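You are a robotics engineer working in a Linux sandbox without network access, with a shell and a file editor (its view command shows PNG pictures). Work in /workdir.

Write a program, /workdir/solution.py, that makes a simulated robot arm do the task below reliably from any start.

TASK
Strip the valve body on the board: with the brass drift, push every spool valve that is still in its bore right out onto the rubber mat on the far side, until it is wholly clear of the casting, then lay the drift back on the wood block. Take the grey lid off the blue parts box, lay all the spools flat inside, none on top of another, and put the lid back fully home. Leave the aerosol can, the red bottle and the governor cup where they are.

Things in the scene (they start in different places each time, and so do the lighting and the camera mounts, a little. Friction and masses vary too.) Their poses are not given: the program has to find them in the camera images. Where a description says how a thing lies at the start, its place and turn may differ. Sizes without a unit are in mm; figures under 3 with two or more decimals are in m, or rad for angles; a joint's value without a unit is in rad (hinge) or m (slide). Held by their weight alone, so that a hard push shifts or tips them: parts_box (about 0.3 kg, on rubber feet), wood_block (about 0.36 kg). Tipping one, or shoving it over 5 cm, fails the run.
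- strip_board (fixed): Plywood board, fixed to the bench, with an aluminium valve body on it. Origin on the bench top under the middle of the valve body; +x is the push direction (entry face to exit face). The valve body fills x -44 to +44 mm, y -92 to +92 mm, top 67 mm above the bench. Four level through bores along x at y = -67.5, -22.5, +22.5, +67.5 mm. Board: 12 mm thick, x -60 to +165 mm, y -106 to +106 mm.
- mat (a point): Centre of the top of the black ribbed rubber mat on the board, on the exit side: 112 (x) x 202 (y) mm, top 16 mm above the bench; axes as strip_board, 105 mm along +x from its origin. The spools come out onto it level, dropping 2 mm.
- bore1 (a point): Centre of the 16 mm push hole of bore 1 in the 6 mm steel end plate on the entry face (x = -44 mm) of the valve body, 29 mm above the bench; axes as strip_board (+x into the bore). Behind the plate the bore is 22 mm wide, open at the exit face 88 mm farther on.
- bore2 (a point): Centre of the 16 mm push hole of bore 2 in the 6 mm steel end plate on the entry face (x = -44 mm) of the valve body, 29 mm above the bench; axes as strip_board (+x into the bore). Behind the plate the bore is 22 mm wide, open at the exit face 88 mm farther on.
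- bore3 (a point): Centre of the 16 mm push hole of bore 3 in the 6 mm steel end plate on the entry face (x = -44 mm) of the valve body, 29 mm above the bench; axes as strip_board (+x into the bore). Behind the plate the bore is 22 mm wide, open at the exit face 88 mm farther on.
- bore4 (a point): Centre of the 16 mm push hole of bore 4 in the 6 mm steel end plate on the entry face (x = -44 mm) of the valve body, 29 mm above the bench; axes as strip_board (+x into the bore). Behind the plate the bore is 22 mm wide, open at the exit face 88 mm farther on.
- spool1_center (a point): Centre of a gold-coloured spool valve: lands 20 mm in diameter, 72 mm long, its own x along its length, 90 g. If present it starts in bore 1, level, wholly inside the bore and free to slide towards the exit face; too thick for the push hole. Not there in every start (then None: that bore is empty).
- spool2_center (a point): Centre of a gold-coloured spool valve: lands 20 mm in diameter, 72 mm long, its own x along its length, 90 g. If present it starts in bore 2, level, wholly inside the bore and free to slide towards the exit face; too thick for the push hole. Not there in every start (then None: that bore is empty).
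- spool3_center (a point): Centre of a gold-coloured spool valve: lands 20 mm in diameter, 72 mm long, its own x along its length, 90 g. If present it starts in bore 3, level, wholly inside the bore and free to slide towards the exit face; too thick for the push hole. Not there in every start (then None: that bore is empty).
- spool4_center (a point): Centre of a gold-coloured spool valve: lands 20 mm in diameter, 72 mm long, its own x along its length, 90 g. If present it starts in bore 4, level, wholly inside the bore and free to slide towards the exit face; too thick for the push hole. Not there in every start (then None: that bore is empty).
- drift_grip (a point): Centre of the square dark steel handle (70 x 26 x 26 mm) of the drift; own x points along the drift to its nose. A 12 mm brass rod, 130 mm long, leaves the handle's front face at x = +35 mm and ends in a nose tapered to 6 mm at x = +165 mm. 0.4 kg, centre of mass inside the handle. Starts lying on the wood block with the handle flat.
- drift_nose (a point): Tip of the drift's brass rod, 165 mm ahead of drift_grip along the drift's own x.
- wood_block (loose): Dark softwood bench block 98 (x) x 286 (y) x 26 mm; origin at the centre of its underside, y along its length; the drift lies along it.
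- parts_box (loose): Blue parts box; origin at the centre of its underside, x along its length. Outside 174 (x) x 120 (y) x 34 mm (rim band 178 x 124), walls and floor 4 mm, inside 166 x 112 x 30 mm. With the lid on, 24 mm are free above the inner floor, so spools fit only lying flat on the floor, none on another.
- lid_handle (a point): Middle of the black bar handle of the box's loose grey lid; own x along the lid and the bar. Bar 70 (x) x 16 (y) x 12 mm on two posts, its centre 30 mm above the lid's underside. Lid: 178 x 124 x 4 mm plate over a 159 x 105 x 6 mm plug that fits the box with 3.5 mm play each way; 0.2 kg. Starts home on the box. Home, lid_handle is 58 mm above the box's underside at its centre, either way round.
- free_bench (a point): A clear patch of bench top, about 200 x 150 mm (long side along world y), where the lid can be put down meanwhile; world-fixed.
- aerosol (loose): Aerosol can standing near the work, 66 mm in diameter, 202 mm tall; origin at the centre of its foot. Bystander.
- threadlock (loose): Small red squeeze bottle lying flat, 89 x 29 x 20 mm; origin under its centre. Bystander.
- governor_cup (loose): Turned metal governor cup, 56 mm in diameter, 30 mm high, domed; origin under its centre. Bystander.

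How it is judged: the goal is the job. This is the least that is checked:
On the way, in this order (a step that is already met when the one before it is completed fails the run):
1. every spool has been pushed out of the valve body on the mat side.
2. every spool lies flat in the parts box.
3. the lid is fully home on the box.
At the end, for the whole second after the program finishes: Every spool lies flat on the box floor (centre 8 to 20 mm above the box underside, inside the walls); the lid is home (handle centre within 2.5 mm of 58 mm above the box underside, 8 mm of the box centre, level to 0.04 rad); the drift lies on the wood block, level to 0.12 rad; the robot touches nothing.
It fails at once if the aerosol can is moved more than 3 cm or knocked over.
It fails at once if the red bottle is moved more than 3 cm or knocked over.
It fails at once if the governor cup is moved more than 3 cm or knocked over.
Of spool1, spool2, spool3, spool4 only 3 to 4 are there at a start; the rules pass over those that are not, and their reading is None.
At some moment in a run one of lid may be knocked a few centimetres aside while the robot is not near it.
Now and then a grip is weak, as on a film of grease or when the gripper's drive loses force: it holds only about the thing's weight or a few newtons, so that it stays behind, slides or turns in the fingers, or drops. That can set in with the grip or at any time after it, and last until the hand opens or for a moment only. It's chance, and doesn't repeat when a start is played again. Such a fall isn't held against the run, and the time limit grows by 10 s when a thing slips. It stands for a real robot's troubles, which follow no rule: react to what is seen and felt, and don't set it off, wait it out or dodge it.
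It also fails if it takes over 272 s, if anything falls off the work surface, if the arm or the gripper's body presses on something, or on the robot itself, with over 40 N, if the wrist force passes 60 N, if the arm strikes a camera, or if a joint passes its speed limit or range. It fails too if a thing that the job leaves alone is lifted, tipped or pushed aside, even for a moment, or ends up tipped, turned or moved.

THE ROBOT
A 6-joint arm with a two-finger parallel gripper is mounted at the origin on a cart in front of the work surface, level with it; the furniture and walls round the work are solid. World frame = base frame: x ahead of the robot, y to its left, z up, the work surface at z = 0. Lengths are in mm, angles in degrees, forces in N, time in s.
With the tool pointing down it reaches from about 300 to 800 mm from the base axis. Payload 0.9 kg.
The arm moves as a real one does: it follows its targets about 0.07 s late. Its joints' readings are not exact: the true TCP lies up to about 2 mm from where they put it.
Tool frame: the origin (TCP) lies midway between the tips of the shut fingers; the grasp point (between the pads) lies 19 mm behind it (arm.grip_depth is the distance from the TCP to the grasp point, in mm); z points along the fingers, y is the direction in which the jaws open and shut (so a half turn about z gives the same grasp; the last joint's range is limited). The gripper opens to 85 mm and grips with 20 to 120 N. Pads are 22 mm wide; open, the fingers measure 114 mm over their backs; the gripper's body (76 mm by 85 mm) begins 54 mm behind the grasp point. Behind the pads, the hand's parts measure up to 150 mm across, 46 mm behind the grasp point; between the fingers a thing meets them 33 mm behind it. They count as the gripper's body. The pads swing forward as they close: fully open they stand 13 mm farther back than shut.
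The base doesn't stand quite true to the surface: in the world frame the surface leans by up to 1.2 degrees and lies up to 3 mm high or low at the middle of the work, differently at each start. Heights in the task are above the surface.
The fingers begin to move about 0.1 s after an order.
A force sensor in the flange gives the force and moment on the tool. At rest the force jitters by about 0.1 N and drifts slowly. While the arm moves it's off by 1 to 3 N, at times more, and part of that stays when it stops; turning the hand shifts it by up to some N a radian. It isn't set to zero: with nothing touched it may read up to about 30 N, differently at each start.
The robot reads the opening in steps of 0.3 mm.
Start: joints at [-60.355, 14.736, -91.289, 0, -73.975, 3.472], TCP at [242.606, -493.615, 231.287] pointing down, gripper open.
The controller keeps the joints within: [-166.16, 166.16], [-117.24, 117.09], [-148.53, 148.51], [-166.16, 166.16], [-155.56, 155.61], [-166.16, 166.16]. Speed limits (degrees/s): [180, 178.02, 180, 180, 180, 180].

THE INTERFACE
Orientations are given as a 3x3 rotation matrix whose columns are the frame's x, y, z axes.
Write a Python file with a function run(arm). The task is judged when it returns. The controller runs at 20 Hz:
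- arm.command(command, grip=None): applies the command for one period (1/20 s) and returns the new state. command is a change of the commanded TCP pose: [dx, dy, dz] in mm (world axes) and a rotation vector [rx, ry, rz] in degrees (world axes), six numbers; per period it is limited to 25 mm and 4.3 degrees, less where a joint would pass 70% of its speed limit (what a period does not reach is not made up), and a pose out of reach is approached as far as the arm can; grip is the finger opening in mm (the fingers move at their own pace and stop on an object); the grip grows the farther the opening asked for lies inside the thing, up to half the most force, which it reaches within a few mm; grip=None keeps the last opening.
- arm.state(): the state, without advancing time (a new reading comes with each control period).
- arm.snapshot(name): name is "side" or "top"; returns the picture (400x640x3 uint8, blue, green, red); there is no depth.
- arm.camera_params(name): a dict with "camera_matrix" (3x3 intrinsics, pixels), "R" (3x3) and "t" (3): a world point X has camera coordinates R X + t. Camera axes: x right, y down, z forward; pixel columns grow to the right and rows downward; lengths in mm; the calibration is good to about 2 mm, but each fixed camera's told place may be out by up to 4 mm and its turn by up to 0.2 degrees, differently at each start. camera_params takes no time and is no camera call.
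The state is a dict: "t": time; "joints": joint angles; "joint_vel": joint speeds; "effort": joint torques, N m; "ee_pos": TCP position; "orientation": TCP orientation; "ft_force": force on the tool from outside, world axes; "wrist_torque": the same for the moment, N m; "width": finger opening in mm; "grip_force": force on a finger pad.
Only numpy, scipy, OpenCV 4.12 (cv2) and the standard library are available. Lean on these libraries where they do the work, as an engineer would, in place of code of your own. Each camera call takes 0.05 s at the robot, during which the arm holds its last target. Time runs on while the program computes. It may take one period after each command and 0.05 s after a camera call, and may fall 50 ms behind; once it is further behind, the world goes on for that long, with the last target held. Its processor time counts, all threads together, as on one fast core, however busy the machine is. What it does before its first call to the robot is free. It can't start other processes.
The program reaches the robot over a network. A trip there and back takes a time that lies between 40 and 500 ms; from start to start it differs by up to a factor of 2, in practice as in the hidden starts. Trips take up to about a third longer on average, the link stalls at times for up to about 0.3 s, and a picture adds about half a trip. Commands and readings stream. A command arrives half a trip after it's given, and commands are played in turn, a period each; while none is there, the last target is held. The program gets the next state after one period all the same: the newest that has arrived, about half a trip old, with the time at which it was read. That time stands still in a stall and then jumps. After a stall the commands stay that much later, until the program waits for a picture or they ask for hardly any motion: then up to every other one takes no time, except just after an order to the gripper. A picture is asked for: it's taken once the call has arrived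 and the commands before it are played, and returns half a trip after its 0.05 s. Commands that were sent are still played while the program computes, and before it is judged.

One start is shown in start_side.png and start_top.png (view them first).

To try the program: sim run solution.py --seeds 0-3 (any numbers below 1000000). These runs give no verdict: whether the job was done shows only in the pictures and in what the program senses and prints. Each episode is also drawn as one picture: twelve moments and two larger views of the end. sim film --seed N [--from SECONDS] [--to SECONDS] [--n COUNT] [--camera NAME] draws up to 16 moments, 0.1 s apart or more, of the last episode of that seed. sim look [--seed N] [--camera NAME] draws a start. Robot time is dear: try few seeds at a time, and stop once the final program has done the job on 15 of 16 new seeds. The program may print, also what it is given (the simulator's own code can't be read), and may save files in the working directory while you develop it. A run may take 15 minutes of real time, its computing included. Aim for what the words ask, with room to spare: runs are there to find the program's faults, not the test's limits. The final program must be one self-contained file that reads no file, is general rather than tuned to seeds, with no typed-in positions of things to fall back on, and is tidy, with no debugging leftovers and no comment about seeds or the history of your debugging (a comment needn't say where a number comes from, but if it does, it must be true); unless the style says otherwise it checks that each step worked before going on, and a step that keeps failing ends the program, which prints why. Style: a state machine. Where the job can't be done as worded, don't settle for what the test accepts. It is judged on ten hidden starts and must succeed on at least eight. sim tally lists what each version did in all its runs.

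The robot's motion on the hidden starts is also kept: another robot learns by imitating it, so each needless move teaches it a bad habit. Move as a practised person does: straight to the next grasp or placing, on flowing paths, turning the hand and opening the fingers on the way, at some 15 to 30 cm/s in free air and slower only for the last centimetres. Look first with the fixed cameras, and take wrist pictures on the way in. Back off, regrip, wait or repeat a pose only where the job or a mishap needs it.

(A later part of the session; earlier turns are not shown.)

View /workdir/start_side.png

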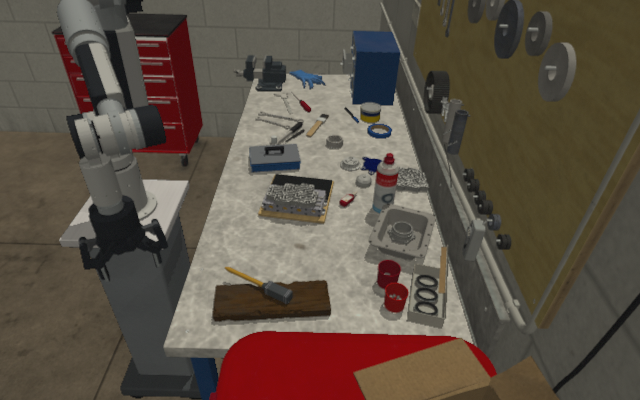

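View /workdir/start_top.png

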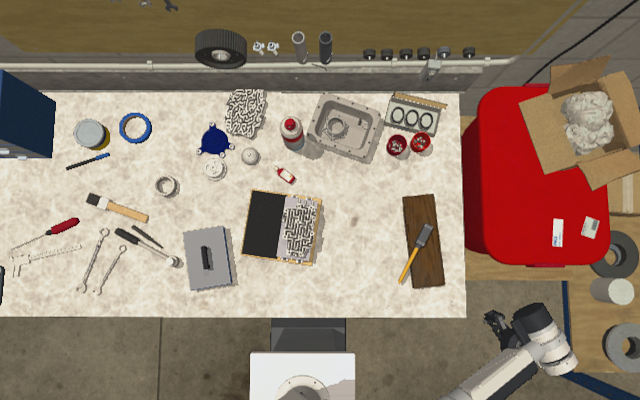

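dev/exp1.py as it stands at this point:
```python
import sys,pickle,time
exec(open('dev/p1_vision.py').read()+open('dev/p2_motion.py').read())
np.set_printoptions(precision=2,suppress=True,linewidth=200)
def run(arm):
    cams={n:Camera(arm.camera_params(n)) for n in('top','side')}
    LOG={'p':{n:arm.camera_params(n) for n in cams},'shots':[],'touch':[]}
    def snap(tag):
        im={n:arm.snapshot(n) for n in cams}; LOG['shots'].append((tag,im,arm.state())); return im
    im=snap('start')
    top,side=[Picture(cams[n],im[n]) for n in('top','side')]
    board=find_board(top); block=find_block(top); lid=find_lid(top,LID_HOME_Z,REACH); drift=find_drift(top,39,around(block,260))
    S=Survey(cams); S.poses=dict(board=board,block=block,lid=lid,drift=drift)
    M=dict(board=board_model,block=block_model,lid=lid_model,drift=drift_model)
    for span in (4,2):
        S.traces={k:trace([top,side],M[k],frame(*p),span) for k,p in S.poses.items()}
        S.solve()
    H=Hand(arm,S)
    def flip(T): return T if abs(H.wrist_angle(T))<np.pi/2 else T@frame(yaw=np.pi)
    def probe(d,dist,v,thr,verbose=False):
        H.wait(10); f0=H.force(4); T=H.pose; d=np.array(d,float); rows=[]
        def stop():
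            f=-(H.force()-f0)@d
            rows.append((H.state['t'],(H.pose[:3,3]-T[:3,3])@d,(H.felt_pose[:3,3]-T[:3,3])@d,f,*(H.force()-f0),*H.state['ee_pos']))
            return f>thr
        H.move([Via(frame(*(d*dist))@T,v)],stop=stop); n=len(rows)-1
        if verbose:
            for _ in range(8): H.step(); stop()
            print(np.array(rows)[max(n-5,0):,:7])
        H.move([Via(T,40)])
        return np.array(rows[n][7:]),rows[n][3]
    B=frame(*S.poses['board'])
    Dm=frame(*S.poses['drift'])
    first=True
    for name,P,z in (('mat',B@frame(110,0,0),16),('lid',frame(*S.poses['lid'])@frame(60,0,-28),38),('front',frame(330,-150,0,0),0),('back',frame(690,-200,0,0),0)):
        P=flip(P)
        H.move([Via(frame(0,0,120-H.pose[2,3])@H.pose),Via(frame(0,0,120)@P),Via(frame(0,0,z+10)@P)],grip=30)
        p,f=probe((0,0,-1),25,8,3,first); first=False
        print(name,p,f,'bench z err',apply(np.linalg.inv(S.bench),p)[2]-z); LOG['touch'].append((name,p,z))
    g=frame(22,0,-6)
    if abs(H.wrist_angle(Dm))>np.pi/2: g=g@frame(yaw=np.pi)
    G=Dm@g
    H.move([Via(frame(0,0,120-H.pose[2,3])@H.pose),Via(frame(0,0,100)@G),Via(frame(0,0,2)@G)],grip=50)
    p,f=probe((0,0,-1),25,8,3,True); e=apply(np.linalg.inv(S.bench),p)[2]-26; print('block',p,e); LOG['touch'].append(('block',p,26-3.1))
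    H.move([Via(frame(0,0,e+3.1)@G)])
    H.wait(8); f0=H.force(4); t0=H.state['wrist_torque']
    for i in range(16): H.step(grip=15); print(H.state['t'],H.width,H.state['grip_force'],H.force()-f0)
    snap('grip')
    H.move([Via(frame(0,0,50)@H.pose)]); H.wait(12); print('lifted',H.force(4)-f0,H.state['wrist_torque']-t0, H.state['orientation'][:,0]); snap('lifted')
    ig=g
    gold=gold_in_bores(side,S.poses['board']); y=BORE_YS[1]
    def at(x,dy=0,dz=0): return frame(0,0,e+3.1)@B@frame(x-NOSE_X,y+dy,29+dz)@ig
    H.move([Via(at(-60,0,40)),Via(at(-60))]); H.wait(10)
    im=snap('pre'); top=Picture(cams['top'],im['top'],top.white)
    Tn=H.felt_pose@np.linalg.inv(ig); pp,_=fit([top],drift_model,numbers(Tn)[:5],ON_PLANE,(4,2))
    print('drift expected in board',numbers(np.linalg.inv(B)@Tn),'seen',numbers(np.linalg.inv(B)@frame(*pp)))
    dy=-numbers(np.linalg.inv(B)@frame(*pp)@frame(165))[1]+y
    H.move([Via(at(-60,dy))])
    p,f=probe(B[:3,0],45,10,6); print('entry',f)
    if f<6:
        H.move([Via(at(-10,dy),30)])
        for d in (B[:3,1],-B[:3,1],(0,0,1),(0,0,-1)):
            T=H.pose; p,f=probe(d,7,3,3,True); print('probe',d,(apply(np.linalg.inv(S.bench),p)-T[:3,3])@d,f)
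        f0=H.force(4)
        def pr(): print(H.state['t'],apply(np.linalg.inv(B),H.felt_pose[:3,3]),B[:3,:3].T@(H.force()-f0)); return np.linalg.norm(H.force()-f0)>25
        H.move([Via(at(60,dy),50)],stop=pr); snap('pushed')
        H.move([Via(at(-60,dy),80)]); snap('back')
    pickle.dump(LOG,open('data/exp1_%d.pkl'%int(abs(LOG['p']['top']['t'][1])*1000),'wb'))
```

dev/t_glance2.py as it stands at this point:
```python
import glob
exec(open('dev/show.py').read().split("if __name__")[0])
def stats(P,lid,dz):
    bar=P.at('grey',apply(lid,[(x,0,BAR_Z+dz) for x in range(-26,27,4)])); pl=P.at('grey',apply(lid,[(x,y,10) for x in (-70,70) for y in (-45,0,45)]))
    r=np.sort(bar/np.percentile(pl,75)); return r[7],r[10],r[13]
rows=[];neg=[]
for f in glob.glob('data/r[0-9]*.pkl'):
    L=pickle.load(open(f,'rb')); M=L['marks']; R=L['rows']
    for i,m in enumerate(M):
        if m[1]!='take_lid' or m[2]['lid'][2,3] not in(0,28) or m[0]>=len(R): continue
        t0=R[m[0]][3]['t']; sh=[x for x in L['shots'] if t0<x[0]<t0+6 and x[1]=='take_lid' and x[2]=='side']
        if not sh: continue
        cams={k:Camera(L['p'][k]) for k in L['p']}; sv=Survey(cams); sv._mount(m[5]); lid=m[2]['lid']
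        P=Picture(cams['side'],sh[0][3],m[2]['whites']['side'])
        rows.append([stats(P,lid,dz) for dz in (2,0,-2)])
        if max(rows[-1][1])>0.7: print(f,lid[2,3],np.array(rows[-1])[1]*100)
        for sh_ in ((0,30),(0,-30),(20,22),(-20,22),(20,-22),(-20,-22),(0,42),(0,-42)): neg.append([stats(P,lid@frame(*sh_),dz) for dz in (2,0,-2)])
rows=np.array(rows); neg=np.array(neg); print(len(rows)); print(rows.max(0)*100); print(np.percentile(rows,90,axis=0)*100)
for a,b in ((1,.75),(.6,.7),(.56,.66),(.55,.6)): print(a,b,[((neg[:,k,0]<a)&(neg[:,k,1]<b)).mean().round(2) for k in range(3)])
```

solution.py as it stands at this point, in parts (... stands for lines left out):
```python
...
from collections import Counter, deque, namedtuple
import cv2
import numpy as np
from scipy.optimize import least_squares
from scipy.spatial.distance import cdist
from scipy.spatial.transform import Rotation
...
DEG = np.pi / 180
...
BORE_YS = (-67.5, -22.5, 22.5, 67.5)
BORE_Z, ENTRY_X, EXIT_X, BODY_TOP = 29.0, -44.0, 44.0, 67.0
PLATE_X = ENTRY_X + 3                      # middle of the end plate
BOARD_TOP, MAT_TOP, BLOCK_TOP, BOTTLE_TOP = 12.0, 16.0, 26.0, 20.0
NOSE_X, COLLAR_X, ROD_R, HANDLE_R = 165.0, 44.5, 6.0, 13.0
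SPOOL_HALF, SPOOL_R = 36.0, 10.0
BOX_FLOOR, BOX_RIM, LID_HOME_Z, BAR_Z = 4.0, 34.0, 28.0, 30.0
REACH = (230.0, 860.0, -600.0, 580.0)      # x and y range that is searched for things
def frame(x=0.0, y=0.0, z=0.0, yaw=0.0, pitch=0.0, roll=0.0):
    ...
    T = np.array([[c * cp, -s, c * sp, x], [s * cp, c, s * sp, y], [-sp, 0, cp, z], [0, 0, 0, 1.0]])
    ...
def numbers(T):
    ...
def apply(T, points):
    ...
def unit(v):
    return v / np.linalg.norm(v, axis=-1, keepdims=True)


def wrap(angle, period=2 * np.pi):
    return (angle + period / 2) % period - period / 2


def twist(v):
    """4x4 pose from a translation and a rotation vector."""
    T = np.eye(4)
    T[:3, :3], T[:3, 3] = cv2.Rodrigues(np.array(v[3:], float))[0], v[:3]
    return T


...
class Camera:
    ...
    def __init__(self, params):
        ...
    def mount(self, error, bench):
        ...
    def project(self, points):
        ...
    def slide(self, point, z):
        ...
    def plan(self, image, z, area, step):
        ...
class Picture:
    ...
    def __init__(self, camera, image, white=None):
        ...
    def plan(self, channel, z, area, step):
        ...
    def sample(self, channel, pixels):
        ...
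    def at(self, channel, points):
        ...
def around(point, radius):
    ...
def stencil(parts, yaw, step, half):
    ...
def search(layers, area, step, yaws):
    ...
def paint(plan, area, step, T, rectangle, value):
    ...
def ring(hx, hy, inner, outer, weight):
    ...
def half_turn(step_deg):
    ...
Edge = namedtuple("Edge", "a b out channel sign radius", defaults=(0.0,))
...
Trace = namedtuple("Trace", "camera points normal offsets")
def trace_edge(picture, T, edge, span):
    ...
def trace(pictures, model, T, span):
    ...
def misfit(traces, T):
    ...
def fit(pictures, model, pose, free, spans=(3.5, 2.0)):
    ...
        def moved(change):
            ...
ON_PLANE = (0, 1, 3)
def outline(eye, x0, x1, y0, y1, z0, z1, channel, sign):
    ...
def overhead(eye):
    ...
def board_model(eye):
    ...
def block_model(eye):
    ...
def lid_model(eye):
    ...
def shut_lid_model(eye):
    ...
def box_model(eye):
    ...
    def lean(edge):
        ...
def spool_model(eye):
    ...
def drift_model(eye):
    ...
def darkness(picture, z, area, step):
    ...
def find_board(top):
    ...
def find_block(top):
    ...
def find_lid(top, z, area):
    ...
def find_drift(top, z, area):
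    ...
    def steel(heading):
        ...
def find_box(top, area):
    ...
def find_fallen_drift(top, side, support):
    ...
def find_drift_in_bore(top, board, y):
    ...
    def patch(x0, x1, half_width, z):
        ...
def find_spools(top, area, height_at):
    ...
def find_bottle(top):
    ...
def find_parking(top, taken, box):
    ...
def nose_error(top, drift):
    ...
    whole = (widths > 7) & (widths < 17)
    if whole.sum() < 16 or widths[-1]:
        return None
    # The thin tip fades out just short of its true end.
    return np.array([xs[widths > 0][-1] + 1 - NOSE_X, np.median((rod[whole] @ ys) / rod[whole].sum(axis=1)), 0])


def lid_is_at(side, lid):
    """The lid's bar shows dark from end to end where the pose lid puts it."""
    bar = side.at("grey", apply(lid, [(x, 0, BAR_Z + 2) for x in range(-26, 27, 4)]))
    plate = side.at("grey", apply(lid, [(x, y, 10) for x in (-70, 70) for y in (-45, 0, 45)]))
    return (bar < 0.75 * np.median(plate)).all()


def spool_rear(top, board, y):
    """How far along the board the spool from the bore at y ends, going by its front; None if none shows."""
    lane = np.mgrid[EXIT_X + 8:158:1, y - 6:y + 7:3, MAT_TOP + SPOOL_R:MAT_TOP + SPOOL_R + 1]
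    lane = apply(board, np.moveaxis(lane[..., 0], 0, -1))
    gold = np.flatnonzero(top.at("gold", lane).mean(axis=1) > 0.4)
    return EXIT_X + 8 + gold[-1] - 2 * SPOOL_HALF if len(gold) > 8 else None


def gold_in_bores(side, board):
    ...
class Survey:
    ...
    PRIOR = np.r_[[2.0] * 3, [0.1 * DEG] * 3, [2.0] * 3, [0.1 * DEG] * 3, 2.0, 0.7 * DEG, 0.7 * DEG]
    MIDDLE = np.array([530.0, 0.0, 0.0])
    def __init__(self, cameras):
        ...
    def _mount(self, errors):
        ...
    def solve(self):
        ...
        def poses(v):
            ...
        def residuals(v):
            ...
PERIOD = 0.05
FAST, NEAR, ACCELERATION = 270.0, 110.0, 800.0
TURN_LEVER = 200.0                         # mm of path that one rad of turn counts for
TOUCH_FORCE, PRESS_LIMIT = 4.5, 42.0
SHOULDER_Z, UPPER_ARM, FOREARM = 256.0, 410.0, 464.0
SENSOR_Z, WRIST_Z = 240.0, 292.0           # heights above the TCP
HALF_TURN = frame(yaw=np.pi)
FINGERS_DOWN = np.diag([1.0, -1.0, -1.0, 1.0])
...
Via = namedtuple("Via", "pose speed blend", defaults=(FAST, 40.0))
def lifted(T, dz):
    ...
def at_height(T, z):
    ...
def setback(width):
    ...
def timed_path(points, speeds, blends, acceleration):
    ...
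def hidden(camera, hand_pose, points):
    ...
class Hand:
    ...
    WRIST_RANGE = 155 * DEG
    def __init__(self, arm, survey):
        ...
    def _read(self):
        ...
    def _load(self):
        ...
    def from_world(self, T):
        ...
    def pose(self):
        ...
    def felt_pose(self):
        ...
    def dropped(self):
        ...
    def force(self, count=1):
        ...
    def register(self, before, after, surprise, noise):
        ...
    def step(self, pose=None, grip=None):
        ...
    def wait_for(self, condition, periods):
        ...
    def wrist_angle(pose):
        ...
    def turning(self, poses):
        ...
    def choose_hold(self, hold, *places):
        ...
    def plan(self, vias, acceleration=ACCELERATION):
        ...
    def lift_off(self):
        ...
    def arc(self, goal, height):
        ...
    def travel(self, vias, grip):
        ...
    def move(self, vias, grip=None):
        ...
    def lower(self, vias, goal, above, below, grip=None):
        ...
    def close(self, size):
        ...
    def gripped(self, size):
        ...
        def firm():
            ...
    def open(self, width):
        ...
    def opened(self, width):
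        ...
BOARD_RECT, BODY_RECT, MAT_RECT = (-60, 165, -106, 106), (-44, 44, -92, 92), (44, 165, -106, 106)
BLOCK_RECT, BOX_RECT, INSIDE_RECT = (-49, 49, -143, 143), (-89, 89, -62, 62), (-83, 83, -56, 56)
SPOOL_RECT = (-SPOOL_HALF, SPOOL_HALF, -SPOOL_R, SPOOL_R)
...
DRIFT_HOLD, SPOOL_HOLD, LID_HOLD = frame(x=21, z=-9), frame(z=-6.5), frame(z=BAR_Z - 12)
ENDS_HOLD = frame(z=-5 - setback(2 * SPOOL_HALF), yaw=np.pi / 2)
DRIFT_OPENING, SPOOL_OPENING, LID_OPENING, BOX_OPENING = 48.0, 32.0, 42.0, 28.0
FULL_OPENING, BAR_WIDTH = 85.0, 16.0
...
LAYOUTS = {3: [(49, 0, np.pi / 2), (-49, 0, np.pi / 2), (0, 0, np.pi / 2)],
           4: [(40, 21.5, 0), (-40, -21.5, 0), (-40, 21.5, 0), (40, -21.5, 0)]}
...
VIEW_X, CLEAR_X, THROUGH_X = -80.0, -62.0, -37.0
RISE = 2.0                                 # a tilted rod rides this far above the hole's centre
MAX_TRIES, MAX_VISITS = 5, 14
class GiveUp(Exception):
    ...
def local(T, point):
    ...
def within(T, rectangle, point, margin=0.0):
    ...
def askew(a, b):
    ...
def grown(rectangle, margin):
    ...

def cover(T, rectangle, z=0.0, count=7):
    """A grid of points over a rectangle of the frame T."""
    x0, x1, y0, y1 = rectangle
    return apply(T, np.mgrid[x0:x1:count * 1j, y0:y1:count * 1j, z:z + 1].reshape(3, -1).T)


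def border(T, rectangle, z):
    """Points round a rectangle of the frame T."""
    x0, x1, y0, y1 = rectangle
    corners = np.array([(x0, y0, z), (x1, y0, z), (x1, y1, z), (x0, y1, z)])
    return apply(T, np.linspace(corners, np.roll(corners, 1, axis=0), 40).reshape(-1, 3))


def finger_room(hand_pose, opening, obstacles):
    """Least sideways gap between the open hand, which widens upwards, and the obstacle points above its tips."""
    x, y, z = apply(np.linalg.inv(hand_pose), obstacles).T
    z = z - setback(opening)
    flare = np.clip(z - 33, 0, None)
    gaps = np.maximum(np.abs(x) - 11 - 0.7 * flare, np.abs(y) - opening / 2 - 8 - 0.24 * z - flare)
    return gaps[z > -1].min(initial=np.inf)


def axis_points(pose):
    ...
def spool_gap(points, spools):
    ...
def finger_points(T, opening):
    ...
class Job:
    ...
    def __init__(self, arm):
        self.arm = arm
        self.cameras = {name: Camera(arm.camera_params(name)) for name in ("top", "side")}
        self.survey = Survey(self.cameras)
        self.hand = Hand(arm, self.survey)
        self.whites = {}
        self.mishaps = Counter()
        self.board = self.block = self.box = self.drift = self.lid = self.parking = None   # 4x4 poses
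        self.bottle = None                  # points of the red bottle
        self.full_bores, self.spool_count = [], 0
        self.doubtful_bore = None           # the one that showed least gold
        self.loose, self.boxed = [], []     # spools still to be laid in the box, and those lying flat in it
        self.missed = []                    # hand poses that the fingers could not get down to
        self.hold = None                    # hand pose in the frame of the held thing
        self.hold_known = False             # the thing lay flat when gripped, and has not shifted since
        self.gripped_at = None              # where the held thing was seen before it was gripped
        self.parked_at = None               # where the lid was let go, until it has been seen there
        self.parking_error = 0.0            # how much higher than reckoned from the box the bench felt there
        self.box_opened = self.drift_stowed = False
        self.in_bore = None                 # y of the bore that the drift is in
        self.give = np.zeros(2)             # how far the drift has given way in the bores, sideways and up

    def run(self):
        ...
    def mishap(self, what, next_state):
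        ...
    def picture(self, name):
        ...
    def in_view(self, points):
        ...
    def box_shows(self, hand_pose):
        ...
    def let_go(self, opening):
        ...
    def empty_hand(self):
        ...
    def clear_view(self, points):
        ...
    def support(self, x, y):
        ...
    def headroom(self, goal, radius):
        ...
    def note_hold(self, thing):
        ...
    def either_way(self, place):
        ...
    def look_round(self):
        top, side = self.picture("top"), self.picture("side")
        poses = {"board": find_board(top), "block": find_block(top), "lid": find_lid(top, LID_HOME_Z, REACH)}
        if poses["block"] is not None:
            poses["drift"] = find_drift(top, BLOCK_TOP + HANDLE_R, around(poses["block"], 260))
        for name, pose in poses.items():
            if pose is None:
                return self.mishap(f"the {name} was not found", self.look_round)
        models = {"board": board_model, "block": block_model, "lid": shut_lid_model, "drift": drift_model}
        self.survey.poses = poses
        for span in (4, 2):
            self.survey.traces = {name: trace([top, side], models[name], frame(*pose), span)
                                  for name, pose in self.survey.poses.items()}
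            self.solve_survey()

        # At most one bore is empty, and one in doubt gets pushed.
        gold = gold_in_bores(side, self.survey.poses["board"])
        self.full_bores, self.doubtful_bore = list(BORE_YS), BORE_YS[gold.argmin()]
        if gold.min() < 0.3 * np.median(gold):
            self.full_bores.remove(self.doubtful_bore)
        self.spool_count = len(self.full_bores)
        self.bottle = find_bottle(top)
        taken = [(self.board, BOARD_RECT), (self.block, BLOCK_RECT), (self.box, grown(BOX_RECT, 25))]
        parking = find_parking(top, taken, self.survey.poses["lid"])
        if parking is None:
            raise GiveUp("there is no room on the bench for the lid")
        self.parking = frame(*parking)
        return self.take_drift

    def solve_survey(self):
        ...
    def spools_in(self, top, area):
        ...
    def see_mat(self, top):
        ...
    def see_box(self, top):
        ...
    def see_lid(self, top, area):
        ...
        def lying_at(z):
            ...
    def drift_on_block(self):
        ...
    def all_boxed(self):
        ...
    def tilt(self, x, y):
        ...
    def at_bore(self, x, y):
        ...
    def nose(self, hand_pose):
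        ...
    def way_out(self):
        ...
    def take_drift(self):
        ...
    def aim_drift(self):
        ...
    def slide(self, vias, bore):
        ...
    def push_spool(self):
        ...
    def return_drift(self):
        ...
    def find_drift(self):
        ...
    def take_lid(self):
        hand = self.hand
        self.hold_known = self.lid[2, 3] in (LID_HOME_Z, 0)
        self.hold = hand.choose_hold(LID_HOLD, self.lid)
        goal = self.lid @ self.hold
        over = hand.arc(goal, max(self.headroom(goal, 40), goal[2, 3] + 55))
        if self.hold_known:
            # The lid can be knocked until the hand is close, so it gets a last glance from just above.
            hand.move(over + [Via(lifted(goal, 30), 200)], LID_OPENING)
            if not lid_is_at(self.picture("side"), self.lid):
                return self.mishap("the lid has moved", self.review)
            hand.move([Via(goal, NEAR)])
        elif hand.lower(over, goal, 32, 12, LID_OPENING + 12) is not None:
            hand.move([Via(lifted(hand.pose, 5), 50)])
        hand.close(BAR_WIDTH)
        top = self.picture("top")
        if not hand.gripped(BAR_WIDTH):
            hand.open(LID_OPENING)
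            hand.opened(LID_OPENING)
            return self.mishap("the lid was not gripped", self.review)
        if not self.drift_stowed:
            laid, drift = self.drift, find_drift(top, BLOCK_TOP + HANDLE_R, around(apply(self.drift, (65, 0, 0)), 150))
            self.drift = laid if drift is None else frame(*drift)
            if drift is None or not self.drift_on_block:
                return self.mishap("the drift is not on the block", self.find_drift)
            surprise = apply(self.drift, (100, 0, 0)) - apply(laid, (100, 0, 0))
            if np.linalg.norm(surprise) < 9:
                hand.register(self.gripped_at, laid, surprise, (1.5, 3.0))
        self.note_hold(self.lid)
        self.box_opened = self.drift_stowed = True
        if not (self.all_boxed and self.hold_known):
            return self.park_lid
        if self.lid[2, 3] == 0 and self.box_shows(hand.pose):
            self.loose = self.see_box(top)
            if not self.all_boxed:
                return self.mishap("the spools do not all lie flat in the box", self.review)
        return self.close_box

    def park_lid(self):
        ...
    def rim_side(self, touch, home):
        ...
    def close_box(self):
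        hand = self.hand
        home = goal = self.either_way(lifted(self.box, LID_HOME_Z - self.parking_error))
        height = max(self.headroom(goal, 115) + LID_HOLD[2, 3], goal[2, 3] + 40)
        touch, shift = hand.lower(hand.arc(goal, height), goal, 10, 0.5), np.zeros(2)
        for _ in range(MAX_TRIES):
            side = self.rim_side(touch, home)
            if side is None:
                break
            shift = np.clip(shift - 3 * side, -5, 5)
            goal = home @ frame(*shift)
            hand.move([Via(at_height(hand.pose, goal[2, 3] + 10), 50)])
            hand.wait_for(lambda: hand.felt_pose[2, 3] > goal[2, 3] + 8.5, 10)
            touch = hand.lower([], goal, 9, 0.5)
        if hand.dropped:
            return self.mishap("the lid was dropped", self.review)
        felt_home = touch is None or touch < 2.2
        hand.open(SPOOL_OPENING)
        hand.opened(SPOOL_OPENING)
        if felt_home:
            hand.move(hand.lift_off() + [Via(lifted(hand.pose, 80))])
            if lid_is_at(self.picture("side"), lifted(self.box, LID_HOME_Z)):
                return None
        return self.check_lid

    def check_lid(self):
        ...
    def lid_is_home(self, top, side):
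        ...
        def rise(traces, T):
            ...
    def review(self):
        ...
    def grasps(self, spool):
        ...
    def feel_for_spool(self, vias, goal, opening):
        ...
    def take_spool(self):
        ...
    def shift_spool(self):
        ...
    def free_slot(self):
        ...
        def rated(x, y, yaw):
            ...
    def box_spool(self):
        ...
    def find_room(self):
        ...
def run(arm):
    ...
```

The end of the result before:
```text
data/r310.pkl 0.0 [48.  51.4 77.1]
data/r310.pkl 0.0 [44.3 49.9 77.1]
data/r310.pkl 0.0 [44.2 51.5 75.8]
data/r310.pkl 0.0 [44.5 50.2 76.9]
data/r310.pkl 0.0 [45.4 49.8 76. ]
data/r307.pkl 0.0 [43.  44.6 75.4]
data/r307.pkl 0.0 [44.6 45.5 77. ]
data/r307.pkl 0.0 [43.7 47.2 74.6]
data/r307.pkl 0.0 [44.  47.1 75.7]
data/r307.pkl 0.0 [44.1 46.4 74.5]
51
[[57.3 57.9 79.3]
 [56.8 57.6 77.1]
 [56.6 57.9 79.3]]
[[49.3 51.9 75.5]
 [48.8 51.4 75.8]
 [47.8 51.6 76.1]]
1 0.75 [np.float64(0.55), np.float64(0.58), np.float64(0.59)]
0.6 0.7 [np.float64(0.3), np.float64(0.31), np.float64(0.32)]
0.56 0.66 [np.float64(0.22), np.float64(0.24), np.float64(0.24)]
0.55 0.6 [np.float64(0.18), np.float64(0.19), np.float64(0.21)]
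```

```bash
cd /workdir && python3 - <<'P'
def sub(path,a,b):
    s=open(path).read(); assert s.count(a)==1,(a,s.count(a)); open(path,'w').write(s.replace(a,b))
V,J='dev/p1_vision.py','dev/p3_job.py'
s=open(J).read(); a=s.index("def border("); b=s.index("def finger_room"); bd=s[a:b]; open(J,'w').write(s[:a]+s[b:])
sub(V,"def twist(v):",bd+"def twist(v):")
s=open(V).read(); a=s.index("def lid_is_at"); b=s.index("def spool_rear")
s=s[:a]+'''def lid_is_at(side, lid):
    """At the pose lid the bar shows dark, but for where a finger may glint, and no bench shows within the plate."""
    bar = side.at("grey", apply(lid, [(x, 0, BAR_Z) for x in range(-26, 27, 4)]))
    plate = side.at("grey", border(lid, (-78, 78, -51, 51), 10))
    level = np.percentile(plate, 70)
    return (bar < 0.8 * level).mean() > 0.7 and (plate > 1.25 * level).mean() < 0.05


'''+s[b:]
open(V,'w').write(s)
sub(J,'''            hand.move(over + [Via(lifted(goal, 30), 200)], LID_OPENING)
            if not lid_is_at(self.picture("side"), self.lid):
                return self.mishap("the lid has moved", self.review)
''','''            hand.move(over + [Via(lifted(goal, 30), 200)], LID_OPENING)
            confirmed = self.lid_missed_at is not None and np.linalg.norm(self.lid[:2, 3] - self.lid_missed_at) < 4
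            if not confirmed and not lid_is_at(self.picture("side"), self.lid):
                self.lid_missed_at = self.lid[:2, 3]
                return self.mishap("the lid is not where it was seen", self.review)
''')
sub(J,'''        self.parking_error = 0.0 ''','''        self.lid_missed_at = None           # where a glance past the hand missed the lid; a clear view overrules it
        self.parking_error = 0.0 ''')
P
cat dev/p1_vision.py dev/p2_motion.py dev/p3_job.py > solution.py; python3 -m pyflakes solution.py; awk 'length>120' solution.py
cat > dev/t_glance2.py <<'P'
import glob
exec(open('dev/show.py').read().split("if __name__")[0])
def stats(P,lid):
    bar=P.at('grey',apply(lid,[(x,0,BAR_Z) for x in range(-26,27,4)])); pl=P.at('grey',border(lid,(-78,78,-51,51),10)); lv=np.percentile(pl,70)
    return (bar<.8*lv).mean(),(pl>1.25*lv).mean(),np.percentile(pl,95)/lv,lid_is_at(P,lid)
rows=[];neg=[]
for f in glob.glob('data/r[0-9]*.pkl'):
    L=pickle.load(open(f,'rb')); M=L['marks']; R=L['rows']
    for i,m in enumerate(M):
        if m[1] not in('take_lid','close_box') or m[2]['lid'][2,3] not in(0,28) or m[0]>=len(R): continue
        t0=R[m[0]][3]['t']; sh=[x for x in L['shots'] if t0<x[0]<t0+7 and x[1]==m[1] and x[2]=='side']
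        if not sh: continue
        cams={k:Camera(L['p'][k]) for k in L['p']}; sv=Survey(cams); sv._mount(m[5]); lid=m[2]['lid'] if m[1]=='take_lid' else lifted(m[2]['box'],28)
        P=Picture(cams['side'],sh[0][3],m[2]['whites']['side'])
        rows.append(stats(P,lid))
        if rows[-1][0]<.85 or rows[-1][2]>1.12: print(f,m[1],lid[2,3],np.array(rows[-1])*100)
        if lid[2,3]==0:
            for a in np.arange(0,360,30)*DEG: neg.append(stats(P,lid@frame(30*np.cos(a),30*np.sin(a))))
rows=np.array(rows); neg=np.array(neg); print(len(rows),rows[:,3].mean(),'neg',len(neg),neg[:,3].mean(),(neg[:,1]<.05).mean())
P
python3 dev/t_glance2.py
```

```text
data/r4.pkl take_lid 28.0 [100.    0.  112.4 100. ]
62 1.0 neg 348 0.5804597701149425 0.5948275862068966
```

```bash
cd /workdir && python3 - <<'P'
def sub(path,a,b):
    s=open(path).read(); assert s.count(a)==1,(a,s.count(a)); open(path,'w').write(s.replace(a,b))
V,J='dev/p1_vision.py','dev/p3_job.py'
s=open(V).read(); a=s.index("def lid_is_at"); b=s.index("def spool_rear")
s=s[:a]+'''def plate_greys(side, lid):
    return side.at("grey", border(lid, (-78, 78, -51, 51), 10))


def lid_is_at(side, lid, lid_grey):
    """At the pose lid the bar shows dark, but for where a finger may glint, and no bench shows within the plate."""
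    bar = side.at("grey", apply(lid, [(x, 0, BAR_Z) for x in range(-26, 27, 4)]))
    return (bar < 0.8 * lid_grey).mean() > 0.7 and (plate_greys(side, lid) > 1.25 * lid_grey).mean() < 0.05


'''+s[b:]
open(V,'w').write(s)
sub(J,'self.picture("side"), self.lid):','self.picture("side"), self.lid, self.lid_grey):')
sub(J,'lifted(self.box, LID_HOME_Z)):','lifted(self.box, LID_HOME_Z), self.lid_grey):')
sub(J,'''        self.bottle = find_bottle(top)
''','''        self.bottle = find_bottle(top)
        self.lid_grey = np.percentile(plate_greys(side, self.lid), 70)
''')
sub(J,'''        self.full_bores, self.spool_count = [], 0
''','''        self.lid_grey = None                # how bright its plate looks from the side
        self.full_bores, self.spool_count = [], 0
'''.replace("its plate","the lid's plate"))
P
cat dev/p1_vision.py dev/p2_motion.py dev/p3_job.py > solution.py; python3 -m pyflakes solution.py; awk 'length>120' solution.py
sed -i 's/; lv=np.percentile(pl,70)//; s/lid_is_at(P,lid)/lid_is_at(P,lid,lv)/; s/^        rows.append/        lv=np.percentile(plate_greys(Picture(cams["side"],L["shots"][1][3]),M[1][2]["lid"]),70); LV.append(lv); rows.append/; s/^rows=\[\];/LV=[];rows=[];/' dev/t_glance2.py; echo 'print(min(LV),max(LV))' >> dev/t_glance2.py; python3 dev/t_glance2.py
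```

```text
62 1.0 neg 348 0.04310344827586207 0.05747126436781609
0.55593586 0.69816744
```

```bash
cd /workdir && sim run solution.py --seeds 310,400-404 | grep -v drawn
```

```text
seed 310: ran (67.82 s, 1.12 s of it while the program computed)
  peaks (forces smoothed over 0.04 s; joint_speed as a share of its limit): {'wrist_N': 22.13, 'joint_speed': 0.3}
  printed:
    Done: the spools are boxed, the lid is home and the drift is on its block.
seed 400: ran (69.73 s, 1.03 s of it while the program computed)
  peaks (forces smoothed over 0.04 s; joint_speed as a share of its limit): {'wrist_N': 21.98, 'joint_speed': 0.38}
  printed:
    Done: the spools are boxed, the lid is home and the drift is on its block.
seed 401: ran (67.2 s, 1.32 s of it while the program computed)
  peaks (forces smoothed over 0.04 s; joint_speed as a share of its limit): {'wrist_N': 33.39, 'joint_speed': 0.32}
  printed:
    7.3 s: the drift was blocked
    Done: the spools are boxed, the lid is home and the drift is on its block.
seed 402: ran (68.79 s, 1.21 s of it while the program computed)
  peaks (forces smoothed over 0.04 s; joint_speed as a share of its limit): {'wrist_N': 28.03, 'joint_speed': 0.43}
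  printed:
    Done: the spools are boxed, the lid is home and the drift is on its block.
seed 403: ran (75.4 s, 1.36 s of it while the program computed)
  peaks (forces smoothed over 0.04 s; joint_speed as a share of its limit): {'wrist_N': 26.1, 'joint_speed': 0.42}
  printed:
    5.5 s: the drift was dropped
    Done: the spools are boxed, the lid is home and the drift is on its block.
seed 404: ran (66.68 s, 1.03 s of it while the program computed)
  peaks (forces smoothed over 0.04 s; joint_speed as a share of its limit): {'wrist_N': 32.32, 'joint_speed': 0.36}
  printed:
    Done: the spools are boxed, the lid is home and the drift is on its block.
6 run
```

```bash
cd /workdir && sim run solution.py --seeds 405-409 | grep -v drawn
```

```text
seed 405: ran (66.32 s, 0.99 s of it while the program computed)
  peaks (forces smoothed over 0.04 s; joint_speed as a share of its limit): {'wrist_N': 27.41, 'joint_speed': 0.44}
  printed:
    Done: the spools are boxed, the lid is home and the drift is on its block.
seed 406: ran (67.06 s, 0.94 s of it while the program computed)
  peaks (forces smoothed over 0.04 s; joint_speed as a share of its limit): {'wrist_N': 25.01, 'joint_speed': 0.43}
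  printed:
    Done: the spools are boxed, the lid is home and the drift is on its block.
seed 407: ran (67.45 s, 1.03 s of it while the program computed)
  peaks (forces smoothed over 0.04 s; joint_speed as a share of its limit): {'wrist_N': 31.35, 'joint_speed': 0.4}
  printed:
    Done: the spools are boxed, the lid is home and the drift is on its block.
seed 408: ran (67.58 s, 0.97 s of it while the program computed)
  peaks (forces smoothed over 0.04 s; joint_speed as a share of its limit): {'wrist_N': 24.56, 'joint_speed': 0.39}
  printed:
    Done: the spools are boxed, the lid is home and the drift is on its block.
seed 409: ran (67.87 s, 1.05 s of it while the program computed)
  peaks (forces smoothed over 0.04 s; joint_speed as a share of its limit): {'wrist_N': 29.46, 'joint_speed': 0.41}
  printed:
    Done: the spools are boxed, the lid is home and the drift is on its block.
5 run
```

```bash
cd /workdir && sim run solution.py --seeds 410-415 | grep -v drawn; sim tally | tail -9; python3 - <<'P'
import cv2,glob,numpy as np
for name,seeds in (('e1',range(400,408)),('e2',range(408,416))):
    T=[]
    for s in seeds:
        im=cv2.imread(glob.glob(f'/workdir/pics/film_*_{s}.png')[-1])
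        a=im[675+110:675+380,40:480]; b=im[675+110:675+380,770:1040]; c=cv2.resize(im[450+50:450+185,600+80:600+200],(240,270),interpolation=cv2.INTER_CUBIC)
        t=np.hstack([c,a,b]); cv2.putText(t,str(s),(5,22),0,.8,(255,0,0),2); T.append(t)
    cv2.imwrite(f'/workdir/pics/{name}.png',np.vstack([np.hstack(T[i:i+2]) for i in range(0,8,2)]))
P
```

View /workdir/pics/e1.png

View /workdir/pics/e2.png

```text
seed 410: ran (113.38 s, 4.42 s of it while the program computed)
  peaks (forces smoothed over 0.04 s; joint_speed as a share of its limit): {'wrist_N': 40.92, 'joint_speed': 0.39}
  printed:
    49.1 s: the place in the box was not free
    61.9 s: the place in the box was not free
    75.5 s: a spool was not gripped
    84.7 s: a spool was not gripped
    93.8 s: a spool was not gripped
    102.7 s: a spool was not gripped
    112.0 s: a spool was not gripped
    Stopped: a spool was not gripped, 5 times.
seed 411: ran (53.08 s, 1.01 s of it while the program computed)
  peaks (forces smoothed over 0.04 s; joint_speed as a share of its limit): {'wrist_N': 31.02, 'joint_speed': 0.3}
  printed:
    Done: the spools are boxed, the lid is home and the drift is on its block.
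seed 412: ran (73.45 s, 1.07 s of it while the program computed)
  peaks (forces smoothed over 0.04 s; joint_speed as a share of its limit): {'wrist_N': 27.52, 'joint_speed': 0.42}
  printed:
    28.5 s: the lid was dropped
    Done: the spools are boxed, the lid is home and the drift is on its block.
seed 413: ran (60.14 s, 1.12 s of it while the program computed)
  peaks (forces smoothed over 0.04 s; joint_speed as a share of its limit): {'wrist_N': 27.68, 'joint_speed': 0.43}
  printed:
    26.2 s: the lid was dropped
    Done: the spools are boxed, the lid is home and the drift is on its block.
seed 414: ran (53.68 s, 1.02 s of it while the program computed)
  peaks (forces smoothed over 0.04 s; joint_speed as a share of its limit): {'wrist_N': 32.34, 'joint_speed': 0.3}
  printed:
    Done: the spools are boxed, the lid is home and the drift is on its block.
seed 415: ran (61.35 s, 1.29 s of it while the program computed)
  peaks (forces smoothed over 0.04 s; joint_speed as a share of its limit): {'wrist_N': 34.08, 'joint_speed': 0.43}
  printed:
    26.8 s: the lid was dropped
    Done: the spools are boxed, the lid is home and the drift is on its block.
6 run
version 8, dev/rec.py: 4 runs, on seeds 8-11; peak wrist force 60 N, highest fall 60 mm, largest shift of a thing to be left alone 0 mm
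version 9, dev/rec.py: 7 runs, on seeds 10,12-15; peak wrist force 27 N, highest fall 32 mm, largest shift of a thing to be left alone 0 mm
version 10, dev/rec_rim.py: 6 runs, on seeds 11,13,15; peak wrist force 41 N, highest fall 2 mm, largest shift of a thing to be left alone 0 mm
version 11, dev/rec_rim.py: 2 runs, on seeds 11,13; peak wrist force 21 N, highest fall 0 mm, largest shift of a thing to be left alone 0 mm
version 12, solution.py: 10 runs, on seeds 200-209; peak wrist force 33 N, highest fall 0 mm, largest shift of a thing to be left alone 9 mm
version 13, dev/rec.py: 2 runs, on seeds 206,209; peak wrist force 24 N, highest fall 0 mm, largest shift of a thing to be left alone 0 mm
version 14, dev/rec.py: 5 runs, on seeds 0,7,206,307,310; peak wrist force 36 N, highest fall 0 mm, largest shift of a thing to be left alone 0 mm
version 15, solution.py: 11 runs, on seeds 300-310; peak wrist force 35 N, highest fall 1 mm, largest shift of a thing to be left alone 0 mm
version 16, solution.py as it stands: 17 runs, on seeds 310,400-415; peak wrist force 41 N, highest fall 3 mm, largest shift of a thing to be left alone 5 mm
```

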